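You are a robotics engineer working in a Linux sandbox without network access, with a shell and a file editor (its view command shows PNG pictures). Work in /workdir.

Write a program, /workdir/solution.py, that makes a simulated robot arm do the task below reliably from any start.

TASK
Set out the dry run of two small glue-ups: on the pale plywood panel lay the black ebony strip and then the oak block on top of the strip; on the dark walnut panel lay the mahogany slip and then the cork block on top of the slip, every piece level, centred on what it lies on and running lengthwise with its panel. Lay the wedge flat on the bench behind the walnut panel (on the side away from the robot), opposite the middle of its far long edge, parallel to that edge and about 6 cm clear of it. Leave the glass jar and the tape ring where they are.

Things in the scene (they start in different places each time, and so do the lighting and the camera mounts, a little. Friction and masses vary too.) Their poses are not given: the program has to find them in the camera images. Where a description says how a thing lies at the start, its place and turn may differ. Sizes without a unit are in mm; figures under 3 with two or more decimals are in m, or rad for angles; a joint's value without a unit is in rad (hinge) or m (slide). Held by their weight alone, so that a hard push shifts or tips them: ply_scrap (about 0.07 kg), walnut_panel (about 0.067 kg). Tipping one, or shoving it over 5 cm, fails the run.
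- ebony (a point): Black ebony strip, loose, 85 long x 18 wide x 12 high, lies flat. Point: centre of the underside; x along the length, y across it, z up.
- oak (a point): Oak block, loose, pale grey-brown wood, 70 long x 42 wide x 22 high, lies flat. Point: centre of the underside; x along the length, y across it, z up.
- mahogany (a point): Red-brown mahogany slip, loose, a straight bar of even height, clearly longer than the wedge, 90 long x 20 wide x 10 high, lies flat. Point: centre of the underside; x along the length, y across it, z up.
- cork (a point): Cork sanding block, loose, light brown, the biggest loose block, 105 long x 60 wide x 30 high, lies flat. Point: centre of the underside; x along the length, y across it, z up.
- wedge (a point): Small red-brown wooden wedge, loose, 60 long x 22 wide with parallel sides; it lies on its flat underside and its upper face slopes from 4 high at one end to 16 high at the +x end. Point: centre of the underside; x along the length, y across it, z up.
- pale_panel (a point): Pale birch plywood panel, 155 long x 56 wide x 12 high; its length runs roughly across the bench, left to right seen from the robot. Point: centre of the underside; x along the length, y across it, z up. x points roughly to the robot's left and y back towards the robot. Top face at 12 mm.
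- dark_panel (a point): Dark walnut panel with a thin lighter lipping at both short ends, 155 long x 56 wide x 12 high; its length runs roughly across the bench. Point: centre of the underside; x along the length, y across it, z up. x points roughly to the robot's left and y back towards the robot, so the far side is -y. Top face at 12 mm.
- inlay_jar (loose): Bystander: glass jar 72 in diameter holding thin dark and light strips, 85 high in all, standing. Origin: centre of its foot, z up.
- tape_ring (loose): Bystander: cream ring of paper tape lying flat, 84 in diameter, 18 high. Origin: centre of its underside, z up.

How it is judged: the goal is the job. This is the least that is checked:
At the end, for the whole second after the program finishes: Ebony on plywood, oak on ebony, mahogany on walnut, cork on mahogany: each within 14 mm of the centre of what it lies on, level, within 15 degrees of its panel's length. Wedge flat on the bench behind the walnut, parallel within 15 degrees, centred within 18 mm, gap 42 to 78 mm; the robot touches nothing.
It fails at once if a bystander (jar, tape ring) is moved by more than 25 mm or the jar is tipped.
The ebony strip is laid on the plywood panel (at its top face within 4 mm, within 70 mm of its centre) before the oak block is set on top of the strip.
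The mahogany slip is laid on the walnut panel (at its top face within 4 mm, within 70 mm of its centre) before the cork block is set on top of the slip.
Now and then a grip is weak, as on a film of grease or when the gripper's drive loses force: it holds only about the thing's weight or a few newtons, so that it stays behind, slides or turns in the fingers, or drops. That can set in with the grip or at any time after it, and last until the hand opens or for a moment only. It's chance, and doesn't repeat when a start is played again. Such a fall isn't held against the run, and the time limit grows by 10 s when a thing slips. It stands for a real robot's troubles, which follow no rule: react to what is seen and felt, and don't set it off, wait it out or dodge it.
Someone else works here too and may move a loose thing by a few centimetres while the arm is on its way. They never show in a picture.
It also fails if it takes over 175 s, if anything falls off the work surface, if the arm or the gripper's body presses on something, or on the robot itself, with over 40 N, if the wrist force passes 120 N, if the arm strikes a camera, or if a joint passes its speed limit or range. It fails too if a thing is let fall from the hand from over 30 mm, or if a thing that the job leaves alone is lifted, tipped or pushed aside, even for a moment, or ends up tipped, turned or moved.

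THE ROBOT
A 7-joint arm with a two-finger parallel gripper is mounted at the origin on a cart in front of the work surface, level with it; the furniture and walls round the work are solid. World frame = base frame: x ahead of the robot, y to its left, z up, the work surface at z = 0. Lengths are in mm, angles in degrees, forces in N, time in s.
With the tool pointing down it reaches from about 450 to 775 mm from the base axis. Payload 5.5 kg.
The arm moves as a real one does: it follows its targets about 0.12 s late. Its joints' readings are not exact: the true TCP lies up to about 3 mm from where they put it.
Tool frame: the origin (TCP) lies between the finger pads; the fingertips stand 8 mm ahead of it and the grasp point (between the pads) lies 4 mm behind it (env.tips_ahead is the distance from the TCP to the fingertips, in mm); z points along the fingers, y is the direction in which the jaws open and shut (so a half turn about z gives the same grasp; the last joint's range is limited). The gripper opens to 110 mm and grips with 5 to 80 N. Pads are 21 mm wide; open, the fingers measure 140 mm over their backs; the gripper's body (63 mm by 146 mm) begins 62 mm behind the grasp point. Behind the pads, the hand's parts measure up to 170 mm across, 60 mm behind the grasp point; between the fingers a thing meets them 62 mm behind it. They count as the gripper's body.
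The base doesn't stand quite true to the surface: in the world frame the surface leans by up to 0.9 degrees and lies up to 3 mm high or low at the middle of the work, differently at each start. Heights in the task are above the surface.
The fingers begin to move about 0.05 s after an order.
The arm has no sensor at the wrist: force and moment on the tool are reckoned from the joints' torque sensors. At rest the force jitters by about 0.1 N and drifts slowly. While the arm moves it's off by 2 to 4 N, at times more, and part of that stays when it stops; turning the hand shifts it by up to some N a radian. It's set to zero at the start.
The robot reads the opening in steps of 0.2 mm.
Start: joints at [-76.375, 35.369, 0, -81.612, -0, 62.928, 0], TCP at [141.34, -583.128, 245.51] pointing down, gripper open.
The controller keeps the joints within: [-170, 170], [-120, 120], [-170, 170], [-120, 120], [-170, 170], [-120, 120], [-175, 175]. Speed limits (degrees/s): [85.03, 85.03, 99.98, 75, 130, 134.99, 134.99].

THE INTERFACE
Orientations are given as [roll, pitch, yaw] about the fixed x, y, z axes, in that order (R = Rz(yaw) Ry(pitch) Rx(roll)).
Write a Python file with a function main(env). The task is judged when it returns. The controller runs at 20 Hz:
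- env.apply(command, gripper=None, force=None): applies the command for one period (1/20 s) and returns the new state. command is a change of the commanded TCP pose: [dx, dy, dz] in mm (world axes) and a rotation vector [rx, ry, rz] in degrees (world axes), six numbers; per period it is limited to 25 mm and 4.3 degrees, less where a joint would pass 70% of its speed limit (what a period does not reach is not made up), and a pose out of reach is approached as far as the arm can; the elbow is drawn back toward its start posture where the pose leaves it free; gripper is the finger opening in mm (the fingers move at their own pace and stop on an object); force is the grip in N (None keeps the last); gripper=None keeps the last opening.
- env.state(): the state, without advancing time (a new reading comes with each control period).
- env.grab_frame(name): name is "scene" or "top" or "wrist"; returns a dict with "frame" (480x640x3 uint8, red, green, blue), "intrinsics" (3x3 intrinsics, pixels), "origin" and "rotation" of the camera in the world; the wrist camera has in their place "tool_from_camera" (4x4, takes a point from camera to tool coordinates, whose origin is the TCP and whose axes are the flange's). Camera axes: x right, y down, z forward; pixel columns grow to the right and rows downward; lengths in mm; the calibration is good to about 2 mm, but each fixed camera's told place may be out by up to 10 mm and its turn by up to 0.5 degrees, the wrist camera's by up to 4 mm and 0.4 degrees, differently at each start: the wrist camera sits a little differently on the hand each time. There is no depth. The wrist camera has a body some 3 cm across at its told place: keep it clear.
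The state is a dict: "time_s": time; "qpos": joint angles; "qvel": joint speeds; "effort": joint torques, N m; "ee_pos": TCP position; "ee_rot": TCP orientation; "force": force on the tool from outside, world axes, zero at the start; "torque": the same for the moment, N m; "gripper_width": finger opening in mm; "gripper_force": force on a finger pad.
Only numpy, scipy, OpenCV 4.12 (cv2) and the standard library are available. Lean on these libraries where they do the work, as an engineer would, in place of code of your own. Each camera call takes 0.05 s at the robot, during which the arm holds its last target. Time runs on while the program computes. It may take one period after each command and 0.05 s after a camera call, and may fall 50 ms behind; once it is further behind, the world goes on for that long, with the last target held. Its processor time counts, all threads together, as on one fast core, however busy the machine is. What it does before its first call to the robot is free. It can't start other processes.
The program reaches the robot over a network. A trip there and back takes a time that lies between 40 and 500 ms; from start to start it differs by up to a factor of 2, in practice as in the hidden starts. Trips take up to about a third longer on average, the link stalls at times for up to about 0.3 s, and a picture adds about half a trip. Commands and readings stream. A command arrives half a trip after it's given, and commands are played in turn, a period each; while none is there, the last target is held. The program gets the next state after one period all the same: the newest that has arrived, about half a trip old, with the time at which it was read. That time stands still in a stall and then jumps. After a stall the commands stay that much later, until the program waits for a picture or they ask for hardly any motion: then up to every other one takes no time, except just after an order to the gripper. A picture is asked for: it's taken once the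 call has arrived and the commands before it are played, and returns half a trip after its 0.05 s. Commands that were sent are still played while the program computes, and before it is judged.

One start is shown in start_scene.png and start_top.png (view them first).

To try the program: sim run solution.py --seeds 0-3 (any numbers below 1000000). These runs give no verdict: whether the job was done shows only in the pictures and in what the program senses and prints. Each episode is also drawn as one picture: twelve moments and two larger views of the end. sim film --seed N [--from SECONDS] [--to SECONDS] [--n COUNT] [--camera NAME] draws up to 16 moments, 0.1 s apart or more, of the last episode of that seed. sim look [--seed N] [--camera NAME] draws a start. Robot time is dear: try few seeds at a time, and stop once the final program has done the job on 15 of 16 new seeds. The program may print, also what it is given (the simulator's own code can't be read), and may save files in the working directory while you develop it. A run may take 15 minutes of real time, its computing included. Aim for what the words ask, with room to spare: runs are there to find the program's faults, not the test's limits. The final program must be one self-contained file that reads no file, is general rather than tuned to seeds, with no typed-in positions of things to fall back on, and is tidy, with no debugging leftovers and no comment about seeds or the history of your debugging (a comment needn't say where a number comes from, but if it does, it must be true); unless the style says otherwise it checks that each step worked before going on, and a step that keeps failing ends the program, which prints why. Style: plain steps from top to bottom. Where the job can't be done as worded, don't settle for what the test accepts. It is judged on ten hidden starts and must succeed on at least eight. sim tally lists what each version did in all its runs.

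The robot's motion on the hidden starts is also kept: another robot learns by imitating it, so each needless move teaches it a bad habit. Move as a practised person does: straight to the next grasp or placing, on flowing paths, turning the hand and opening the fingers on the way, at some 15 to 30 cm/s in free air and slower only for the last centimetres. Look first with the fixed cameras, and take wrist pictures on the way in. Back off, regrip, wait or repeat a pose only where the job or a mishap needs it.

View /workdir/start_scene.png

View /workdir/start_top.png

```bash
cd /workdir; ls -la; sim --help; nproc; python3 -c "import cv2,scipy,numpy;print(cv2.__version__,scipy.__version__,numpy.__version__)"
```

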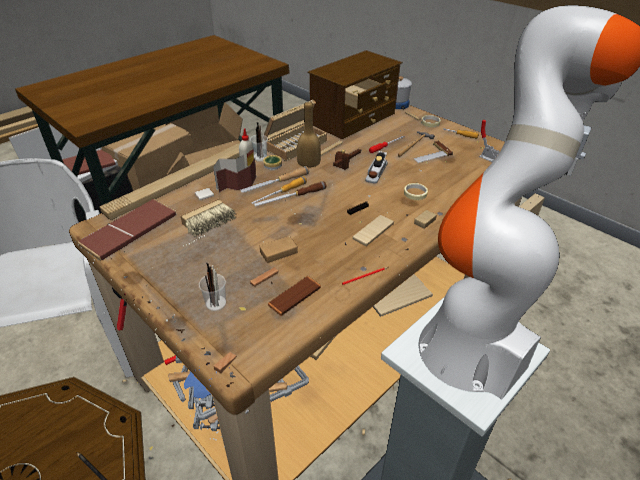

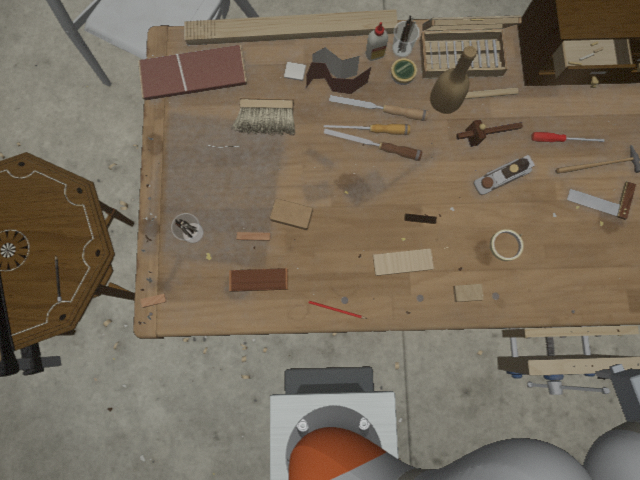

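```text
total 1004
drwxr-xr-x  3 agent agent   4096 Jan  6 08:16 .
drwxr-xr-x 23 root  root    4096 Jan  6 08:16 ..
drwxr-xr-x  2 agent agent   4096 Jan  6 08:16 pics
-rw-r--r--  1 agent agent 538215 Jan  1  1970 start_scene.png
-rw-r--r--  1 agent agent 471880 Jan  1  1970 start_top.png
usage: sim [-h] {run,look,film,tally} ...

positional arguments:
  {run,look,film,tally}

options:
  -h, --help            show this help message and exit
4
4.12.0 1.16.1 2.3.5
```

```bash
cd /workdir; sim run --help; sim look --help; sim film --help; ls pics; for s in 0 1 2; do sim look --seed $s --camera top; done; sim look --seed 0 --camera wrist; ls pics
```

```text
usage: sim run [-h] [--seeds SEEDS] [--film] program

positional arguments:
  program

options:
  -h, --help     show this help message and exit
  --seeds SEEDS
  --film
usage: sim look [-h] [--seed SEED] [--camera CAMERA]

options:
  -h, --help       show this help message and exit
  --seed SEED
  --camera CAMERA
usage: sim film [-h] [--seed SEED] [--from START] [--to STOP] [--n N]
                [--camera CAMERA]

options:
  -h, --help       show this help message and exit
  --seed SEED
  --from START
  --to STOP
  --n N
  --camera CAMERA
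picture: /workdir/pics/look_1.png
picture: /workdir/pics/look_2.png
picture: /workdir/pics/look_3.png
picture: /workdir/pics/look_4.png
look_1.png
look_2.png
look_3.png
look_4.png
```

```bash
cd /workdir; for s in 3 4 5 6 7 8 9 10 11; do sim look --seed $s --camera top; done; python3 -c "
import cv2,numpy as np
ids=[1,2,3]+list(range(5,14))
ims=[cv2.imread(f'pics/look_{i}.png') for i in ids]
print(ims[0].shape, cv2.imread('pics/look_4.png').shape)
for k in range(3):
  a=[cv2.resize(i[100:380,100:600],None,fx=1.9,fy=1.9,interpolation=cv2.INTER_CUBIC) for i in ims[4*k:4*k+4]]
  cv2.imwrite(f'm{k}.png',np.vstack([np.hstack(a[:2]),np.hstack(a[2:])]))
"
```

View /workdir/m0.png

View /workdir/m1.png

View /workdir/m2.png

View /workdir/pics/look_4.png

```text
picture: /workdir/pics/look_5.png
picture: /workdir/pics/look_6.png
picture: /workdir/pics/look_7.png
picture: /workdir/pics/look_8.png
picture: /workdir/pics/look_9.png
picture: /workdir/pics/look_10.png
picture: /workdir/pics/look_11.png
picture: /workdir/pics/look_12.png
picture: /workdir/pics/look_13.png
(480, 640, 3) (480, 640, 3)
```

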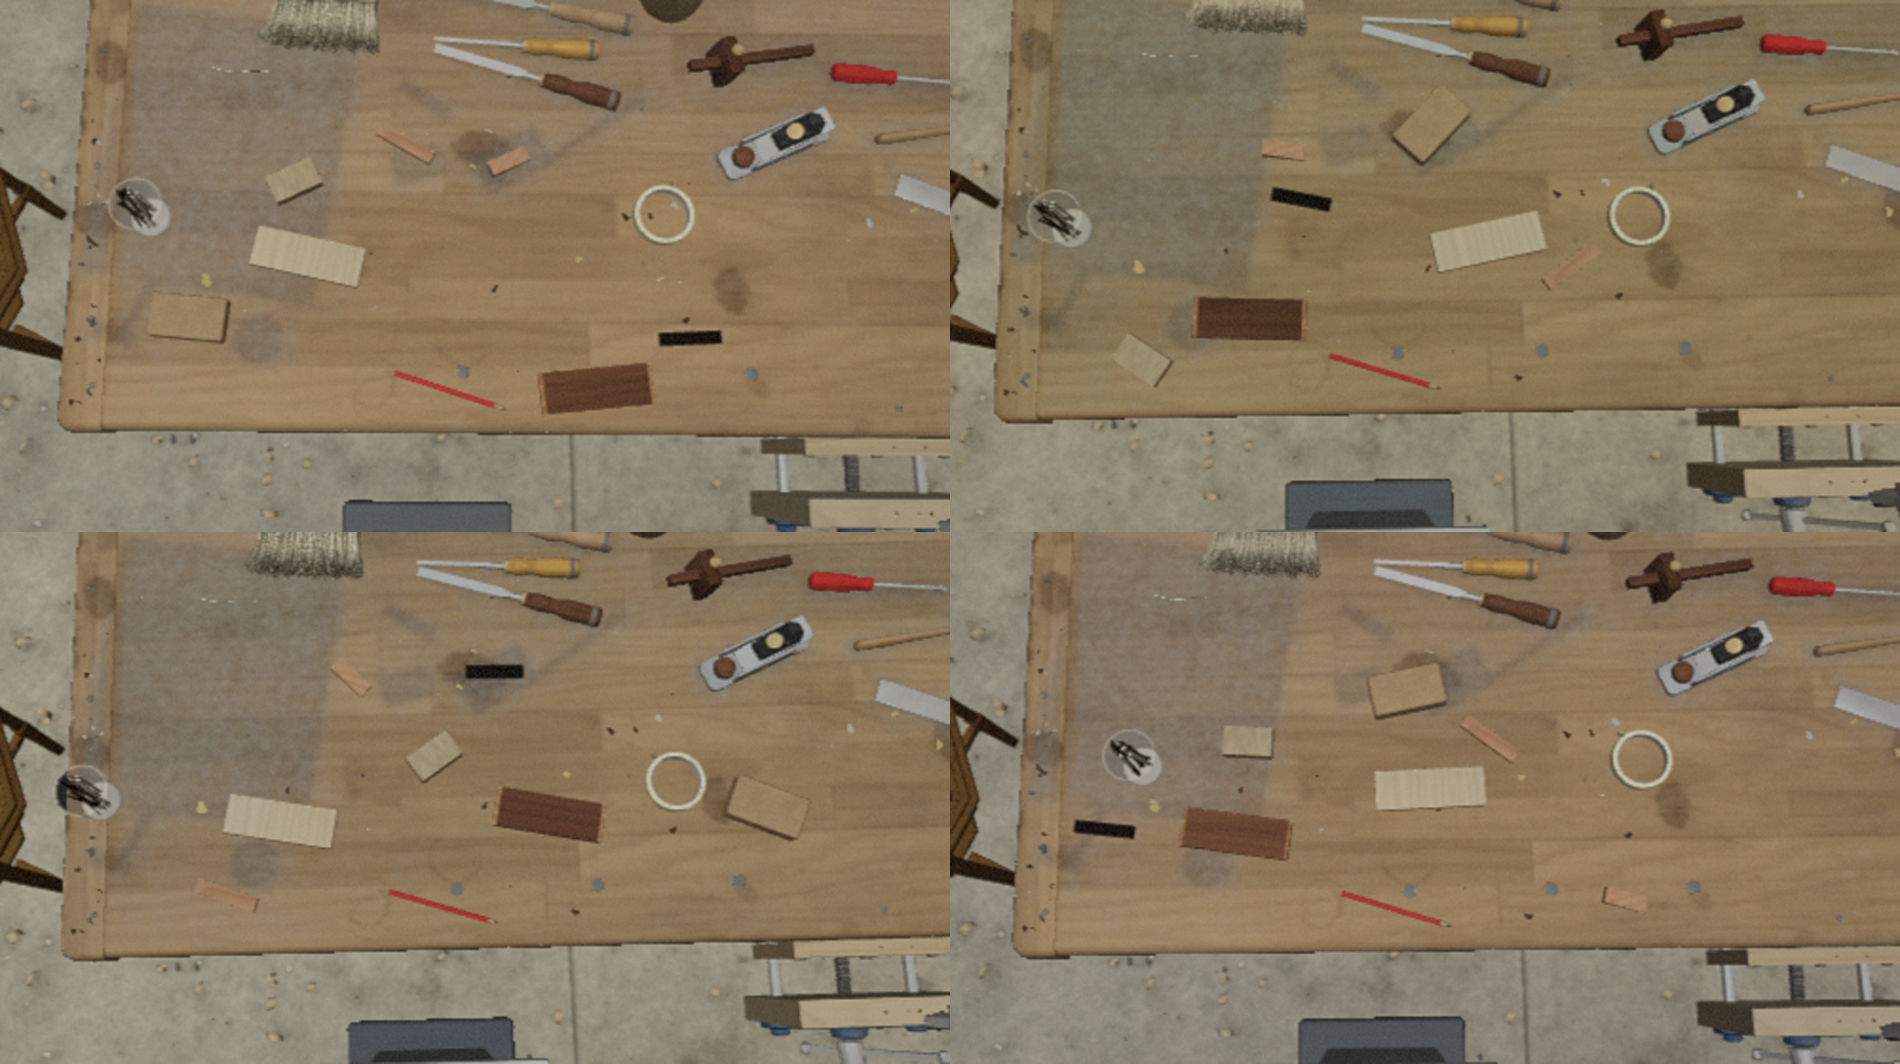

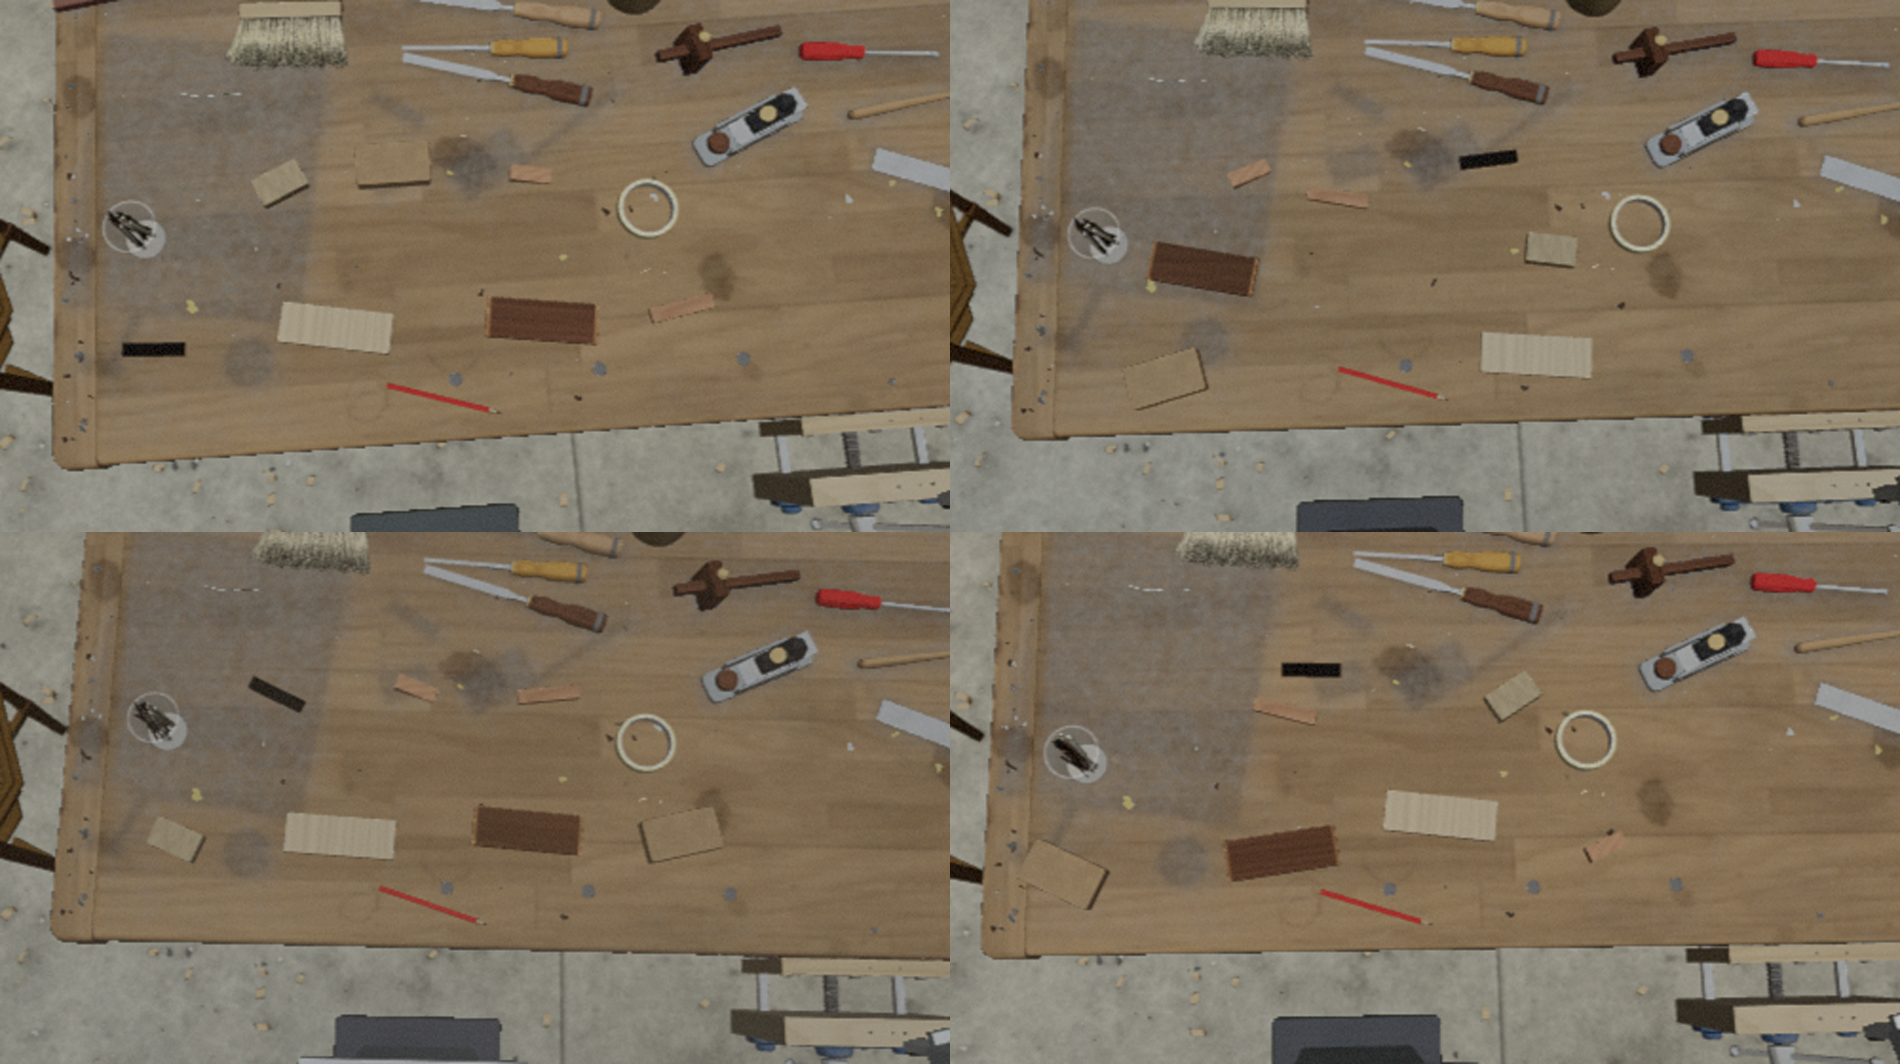

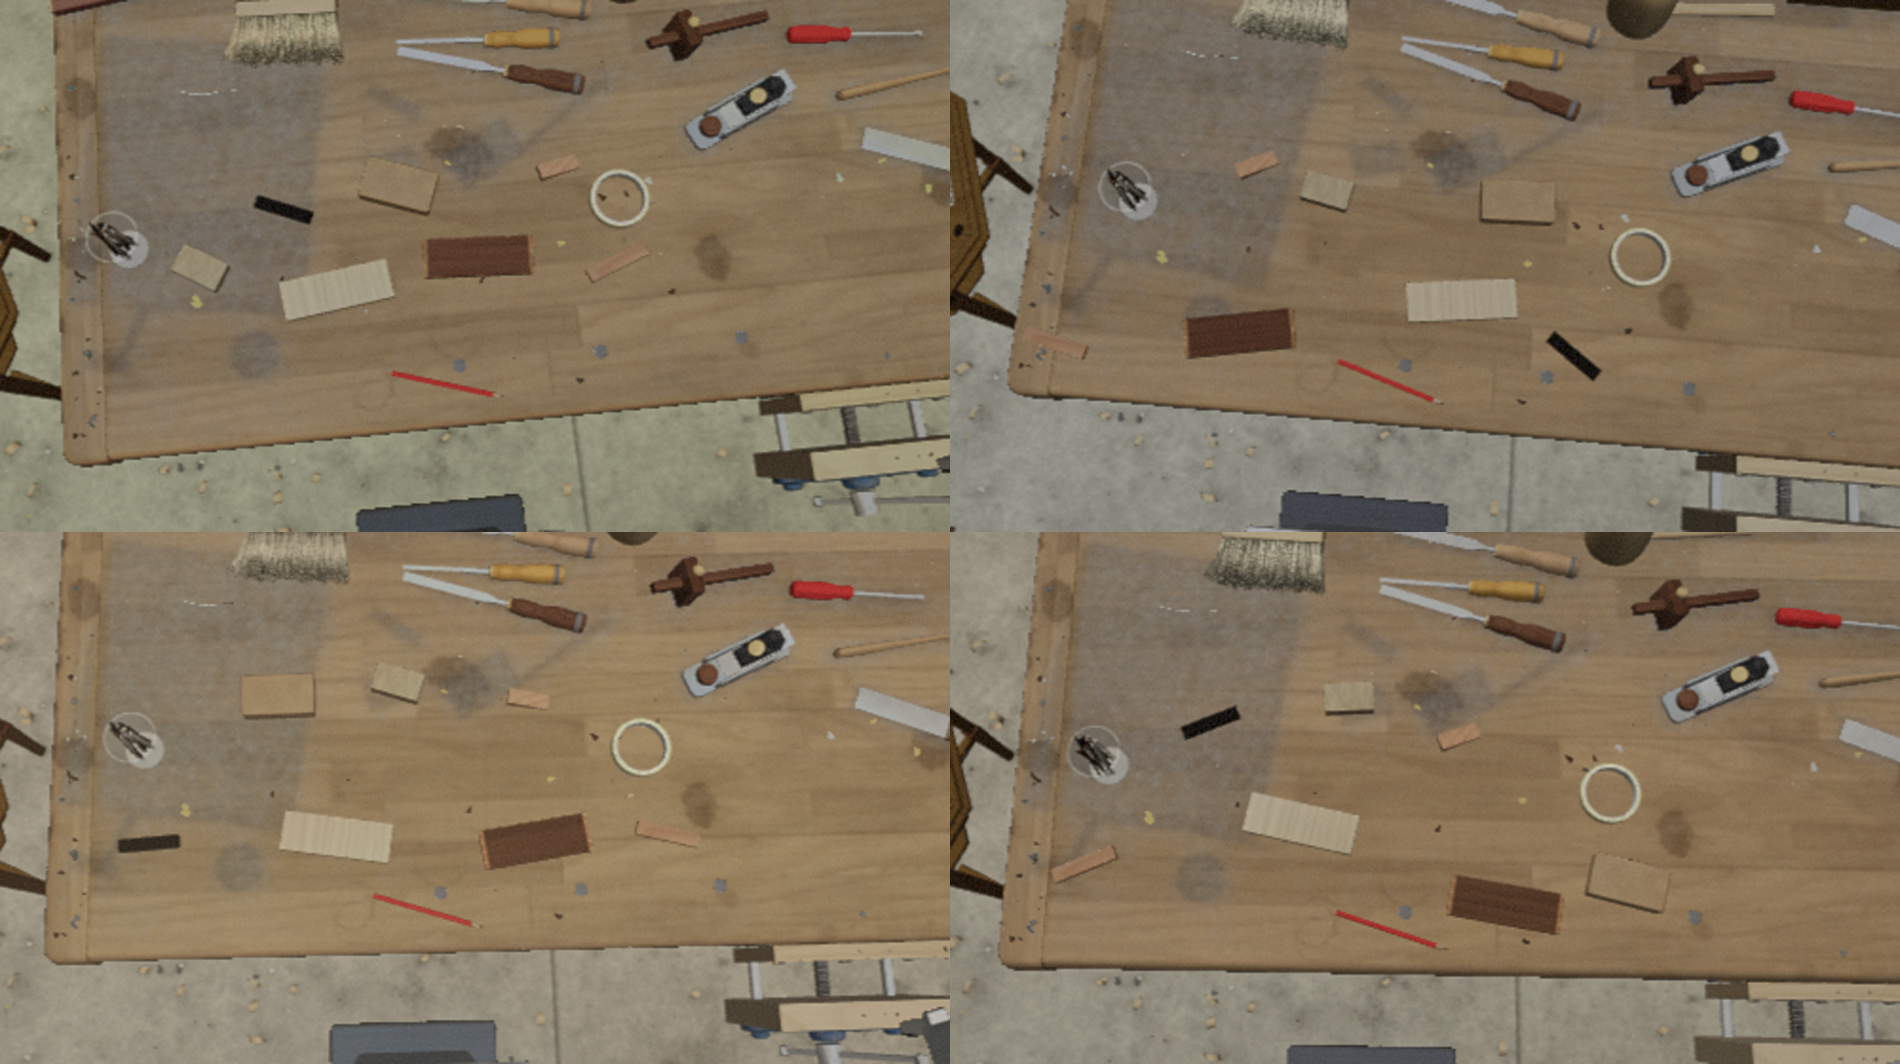

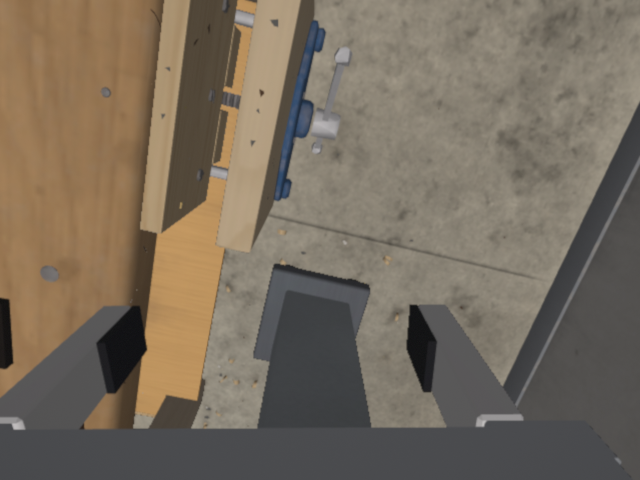

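```bash
cd /workdir; mkdir -p data; cat > cap.py <<'E'
import numpy as np, pickle, time, os
def main(env):
    s=env.state()
    d={}
    ts=[]
    for n in ("top","scene","wrist"):
        d[n]=env.grab_frame(n); ts.append(env.state()['time_s'])
    d['s']=s
    k=len([f for f in os.listdir('data') if f.startswith('c')])
    pickle.dump(d,open('data/c%03d_%d.pkl'%(k,int(abs(d['top']['origin'][0])*1000)),'wb'))
    np.set_printoptions(precision=3,suppress=True)
    print(ts)
    if k==0:
        print(s, [a for a in dir(env) if a[0]!='_'])
        for n in ("top","scene","wrist"):
            print(n,{a:b for a,b in d[n].items() if a!='frame'})
E
time sim run cap.py --seeds 0-1; ls data pics
```

```text
seed 0: ran (2.41 s)
  peaks (forces smoothed over 0.04 s; joint_speed as a share of its limit): {'wrist_N': 0.03, 'joint_speed': 0.0}
  printed:
    [0.275, 0.6417, 1.0]
seed 1: ran (2.18 s)
  peaks (forces smoothed over 0.04 s; joint_speed as a share of its limit): {'wrist_N': 0.03, 'joint_speed': 0.0}
  printed:
    [0.225, 0.5, 0.8]
    {'time_s': 0.0, 'qpos': array([-76.375,  35.369,   0.   , -81.612,   0.   ,  62.928,  -0.   ]), 'qvel': array([-0.035,  0.011,  0.031,  0.058,  0.03 ,  0.06 , -0.004]), 'effort': array([  0.736, -60.126,  -0.12 ,  24.736,  -0.58 ,   0.017,   0.023]), 'ee_pos': array([ 141.341, -583.125,  245.507]), 'ee_rot': array([180.   ,   0.091, 103.625]), 'force': array([0., 0., 0.]), 'torque': array([ 0.004, -0.01 ,  0.003]), 'gripper_force': 0.0, 'gripper_width': 110.594} ['Unreachable', 'apply', 'grab_frame', 'state', 'tips_ahead']
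    top {'intrinsics': array([[501.022,   0.   , 320.791],
           [  0.   , 501.022, 235.456],
           [  0.   ,   0.   ,   1.   ]]), 'origin': array([ 302.607,   14.353, 1322.79 ]), 'rotation': array([-170.964,   -0.112,  -91.082])}
    scene {'intrinsics': array([[491.756,   0.   , 316.349],
           [  0.   , 491.756, 239.831],
           [  0.   ,   0.   ,   1.   ]]), 'origin': array([-258.741,  838.365, 1022.863]), 'rotation': array([-130.867,   -0.185, -134.817])}
    wrist {'intrinsics': array([[372.692,   0.   , 317.845],
           [  0.   , 372.692, 240.004],
           [  0.   ,   0.   ,   1.   ]]), 'tool_from_camera': array([[  -0.   ,    0.949,    0.315,  -81.673],
           [  -1.   ,   -0.   ,    0.001,  -18.956],
           [   0.001,   -0.315,    0.949, -130.612],
           [   0.   ,    0.   ,    0.   ,    1.   ]])}
2 run
data:
c000_302607.pkl
c001_291712.pkl

pics:
look_1.png
look_10.png
look_11.png
look_12.png
look_13.png
look_2.png
look_3.png
look_4.png
look_5.png
look_6.png
look_7.png
look_8.png
look_9.png

real	0m4.048s
user	0m0.024s
sys	0m0.004s
```

```bash
cd /workdir; cat > cap.py <<'E'
import numpy as np, pickle
def main(env):
    d={}
    for n in ("top","scene"):
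        d[n]=env.grab_frame(n)
    k=int(abs(d['top']['origin'][0])*1000)
    pickle.dump(d,open('data/d_%d.pkl'%k,'wb'))
    print(k, env.state()['time_s'])
E
time sim run cap.py --seeds 2-29 | grep -v -e peaks -e printed | paste - - ; sim tally
```

```text
seed 2: ran (1.92 s)	    272405 0.5417
seed 3: ran (2.05 s)	    270742 0.6417
seed 4: ran (1.89 s)	    300503 0.5083
seed 5: ran (1.78 s)	    263922 0.425
seed 6: ran (1.78 s)	    284101 0.4167
seed 7: ran (1.9 s)	    276658 0.5167
seed 8: ran (2.13 s)	    270712 0.7083
seed 9: ran (1.94 s)	    276511 0.55
seed 10: ran (1.87 s)	    291597 0.5
seed 11: ran (1.8 s)	    255930 0.4333
seed 12: ran (1.95 s)	    254625 0.5583
seed 13: ran (2.06 s)	    301153 0.65
seed 14: ran (2.1 s)	    254902 0.675
seed 15: ran (1.78 s)	    267290 0.4167
seed 16: ran (1.79 s)	    261263 0.425
seed 17: ran (2.04 s)	    278871 0.625
seed 18: ran (1.86 s)	    243777 0.4833
seed 19: ran (1.86 s)	    260448 0.475
seed 20: ran (1.93 s)	    283001 0.55
seed 21: ran (2.02 s)	    306537 0.6083
seed 22: ran (1.77 s)	    296629 0.4167
seed 23: ran (1.89 s)	    265247 0.5083
seed 24: ran (1.86 s)	    273806 0.475
seed 25: ran (2.12 s)	    285416 0.7
seed 26: ran (1.97 s)	    266760 0.5833
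seed 27: ran (1.84 s)	    263810 0.4667
seed 28: ran (1.91 s)	    247333 0.525
seed 29: ran (1.88 s)	    289158 0.5083
28 run	
version 1, cap.py: 2 runs, on seeds 0-1; peak wrist force 0 N, highest fall 0 mm, largest shift of a thing to be left alone 0 mm
version 2, cap.py: 28 runs, on seeds 2-29; peak wrist force 0 N, highest fall 0 mm, largest shift of a thing to be left alone 0 mm
The program as it stands hasn't run.

real	0m29.859s
user	0m0.028s
sys	0m0.011s
```

```bash
cd /workdir; cat > dev.py <<'E'
import numpy as np, pickle, cv2, glob
from scipy.spatial.transform import Rotation as Rot
ids=[302607,291712,272405,270742,300503,263922,284101,276658,270712,276511,291597,255930,254625,301153,254902,267290,261263,278871,243777,260448,283001,306537,296629,265247,273806,285416,266760,263810,247333,289158]
def load(s): return pickle.load(open(glob.glob('data/*_%d.pkl'%ids[s])[0],'rb'))
def rect(f,z=0,res=1.5,X=(330,900),Y=(-600,600)):
    R=Rot.from_euler('xyz',f['rotation'],degrees=True).as_matrix()
    P=f['intrinsics']@np.c_[R.T,-R.T@f['origin']]
    A=np.array([[0,-res,X[1]],[-res,0,Y[1]],[0,0,z],[0,0,1]])
    return cv2.warpPerspective(f['frame'],P@A,(int((Y[1]-Y[0])/res),int((X[1]-X[0])/res)),flags=cv2.INTER_CUBIC|cv2.WARP_INVERSE_MAP)
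def save(n,im): cv2.imwrite(n,im[...,::-1])
E
python3 -c "
from dev import *
rows=[np.hstack([rect(load(s)['top'],10,1.25),rect(load(s)['scene'],10,1.25)]) for s in (1,2,5)]
save('m0.png',np.vstack(rows))
a=np.array([rect(load(s)['top'],0,1.25) for s in range(30)])
med=np.median(a,0).astype(np.uint8)
save('m1.png',np.vstack([med,a.min(0),a.max(0)]))
"
```

View /workdir/m0.png

View /workdir/m1.png

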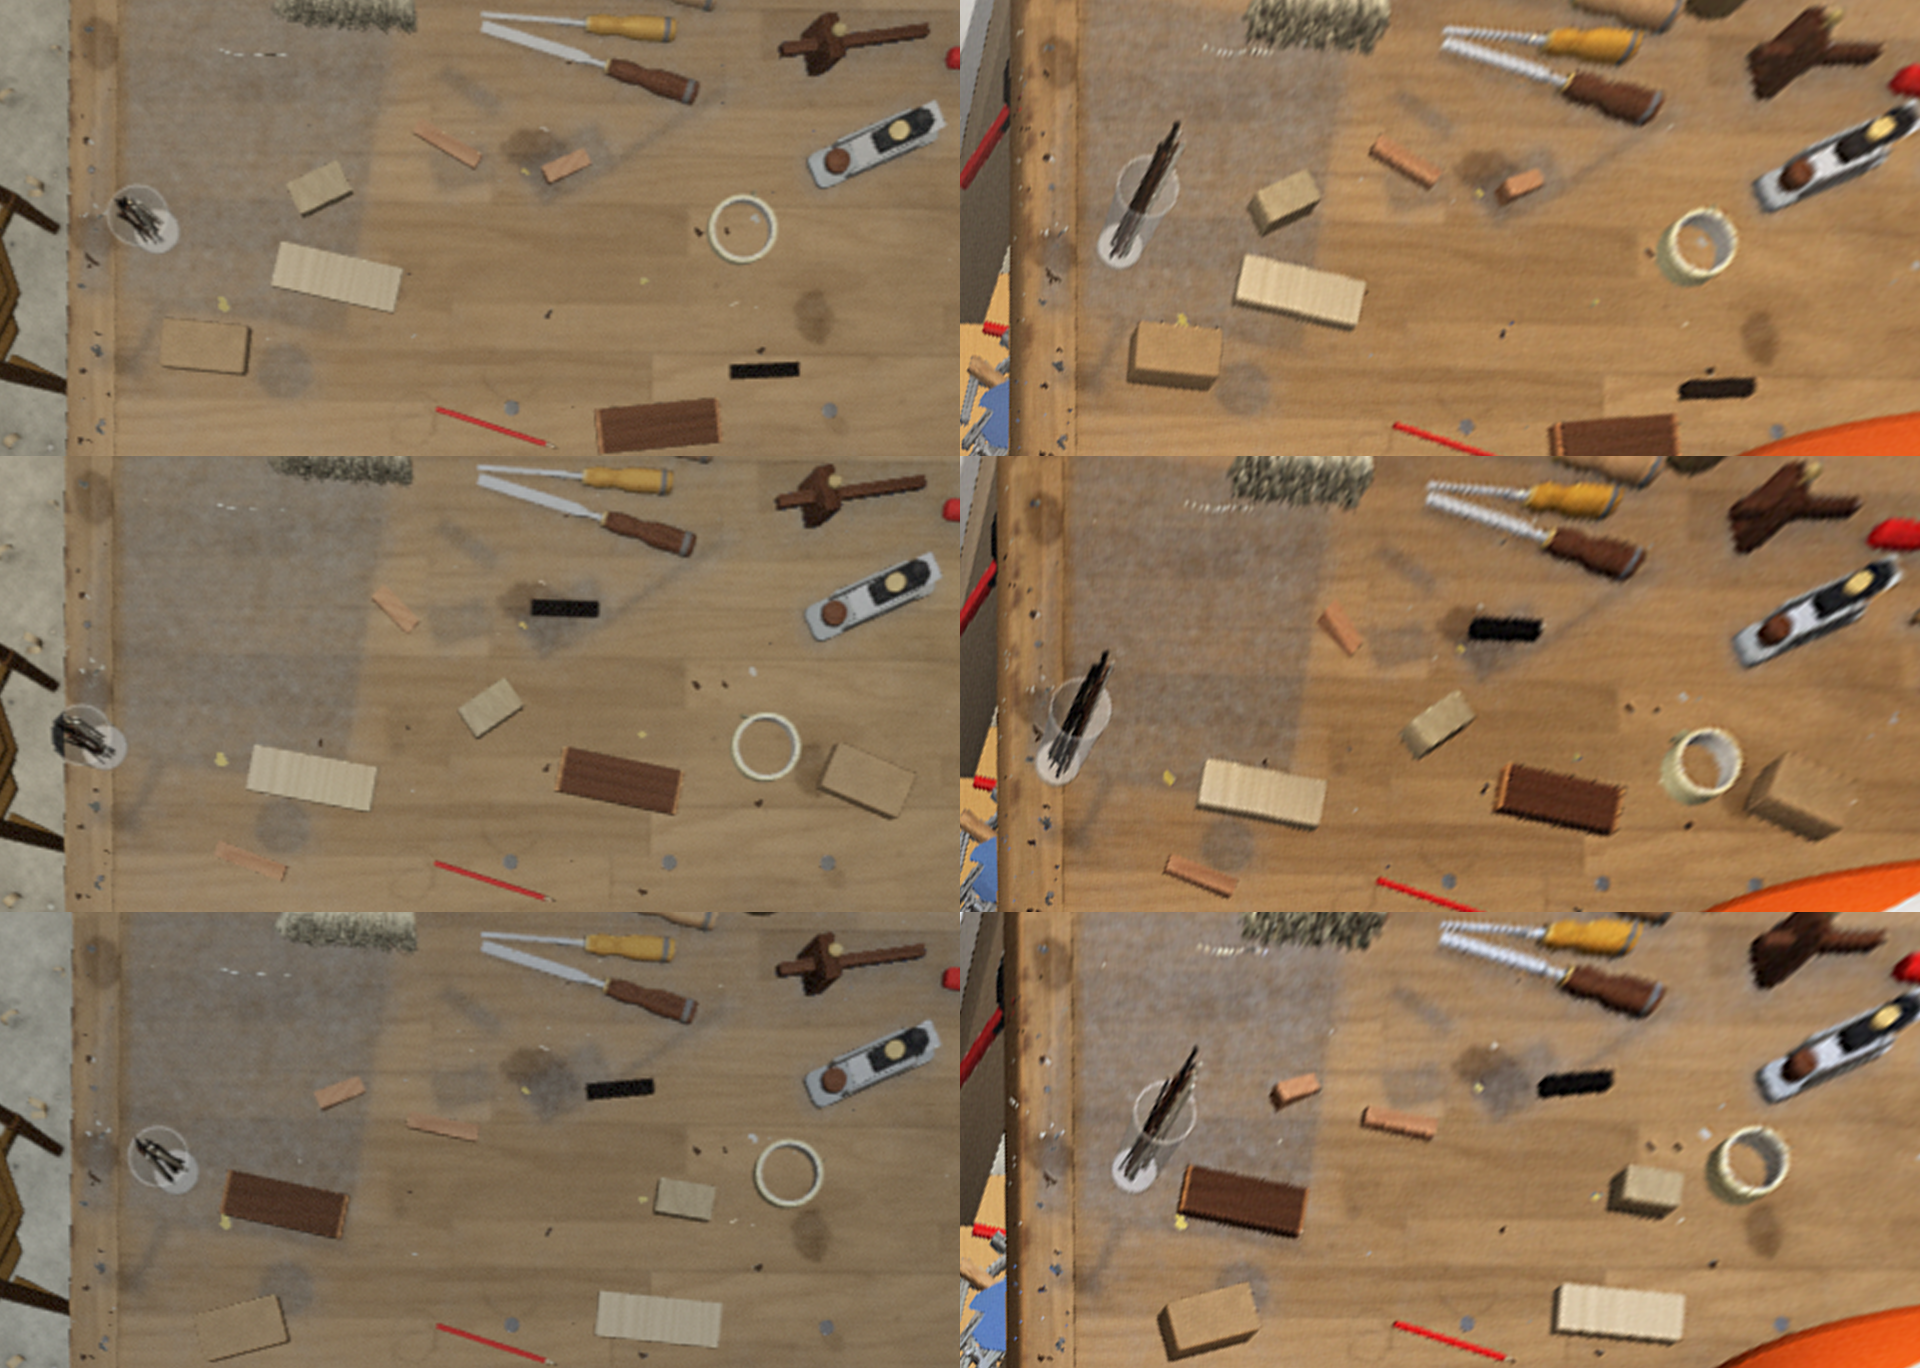

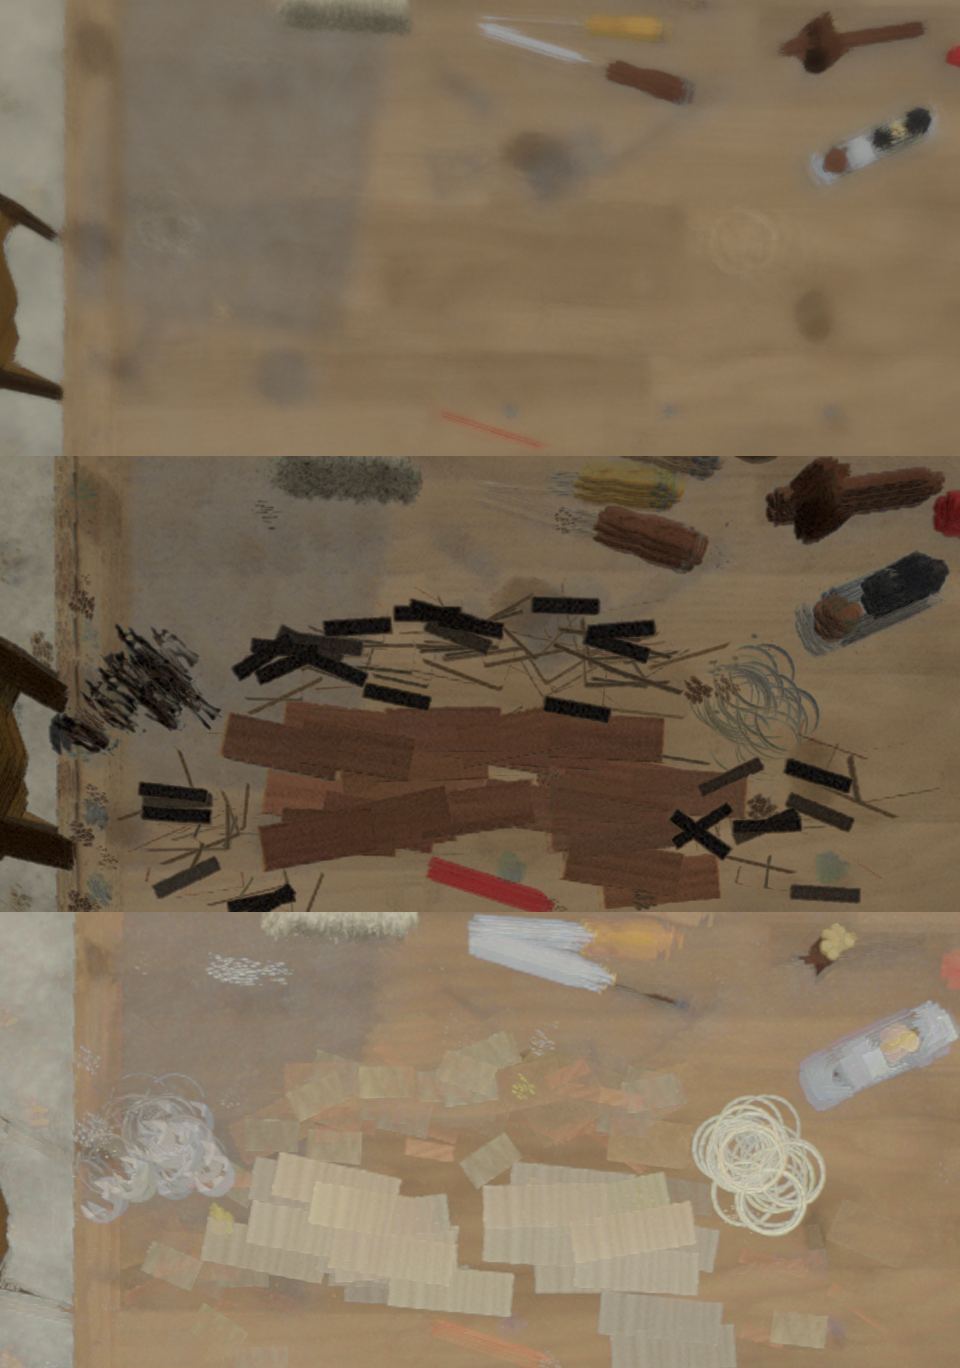

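```bash
cd /workdir; sed -i 's/ids=\[302607,291712/ids=[291712,302607/' dev.py; python3 -c "
from dev import *
rows=[]
for s in (1,2,5):
  for c in ('top','scene'):
    im=np.log(cv2.GaussianBlur(rect(load(s)[c],10,1.8,X=(300,800)).astype(np.float32),(0,0),1)+8)
    l=im.mean(2);a=im[...,0]-im[...,1];b=im[...,1]-im[...,2]
    rows.append(np.hstack([np.clip(128+(x-np.median(x))*k,0,255) for x,k in((l,300),(a,900),(b,700))]))
cv2.imwrite('m0.png',np.vstack(rows))
"
```

View /workdir/m0.png

```text
[ WARN:0@0.285] global loadsave.cpp:1063 imwrite_ Unsupported depth image for selected encoder is fallbacked to CV_8U.
```

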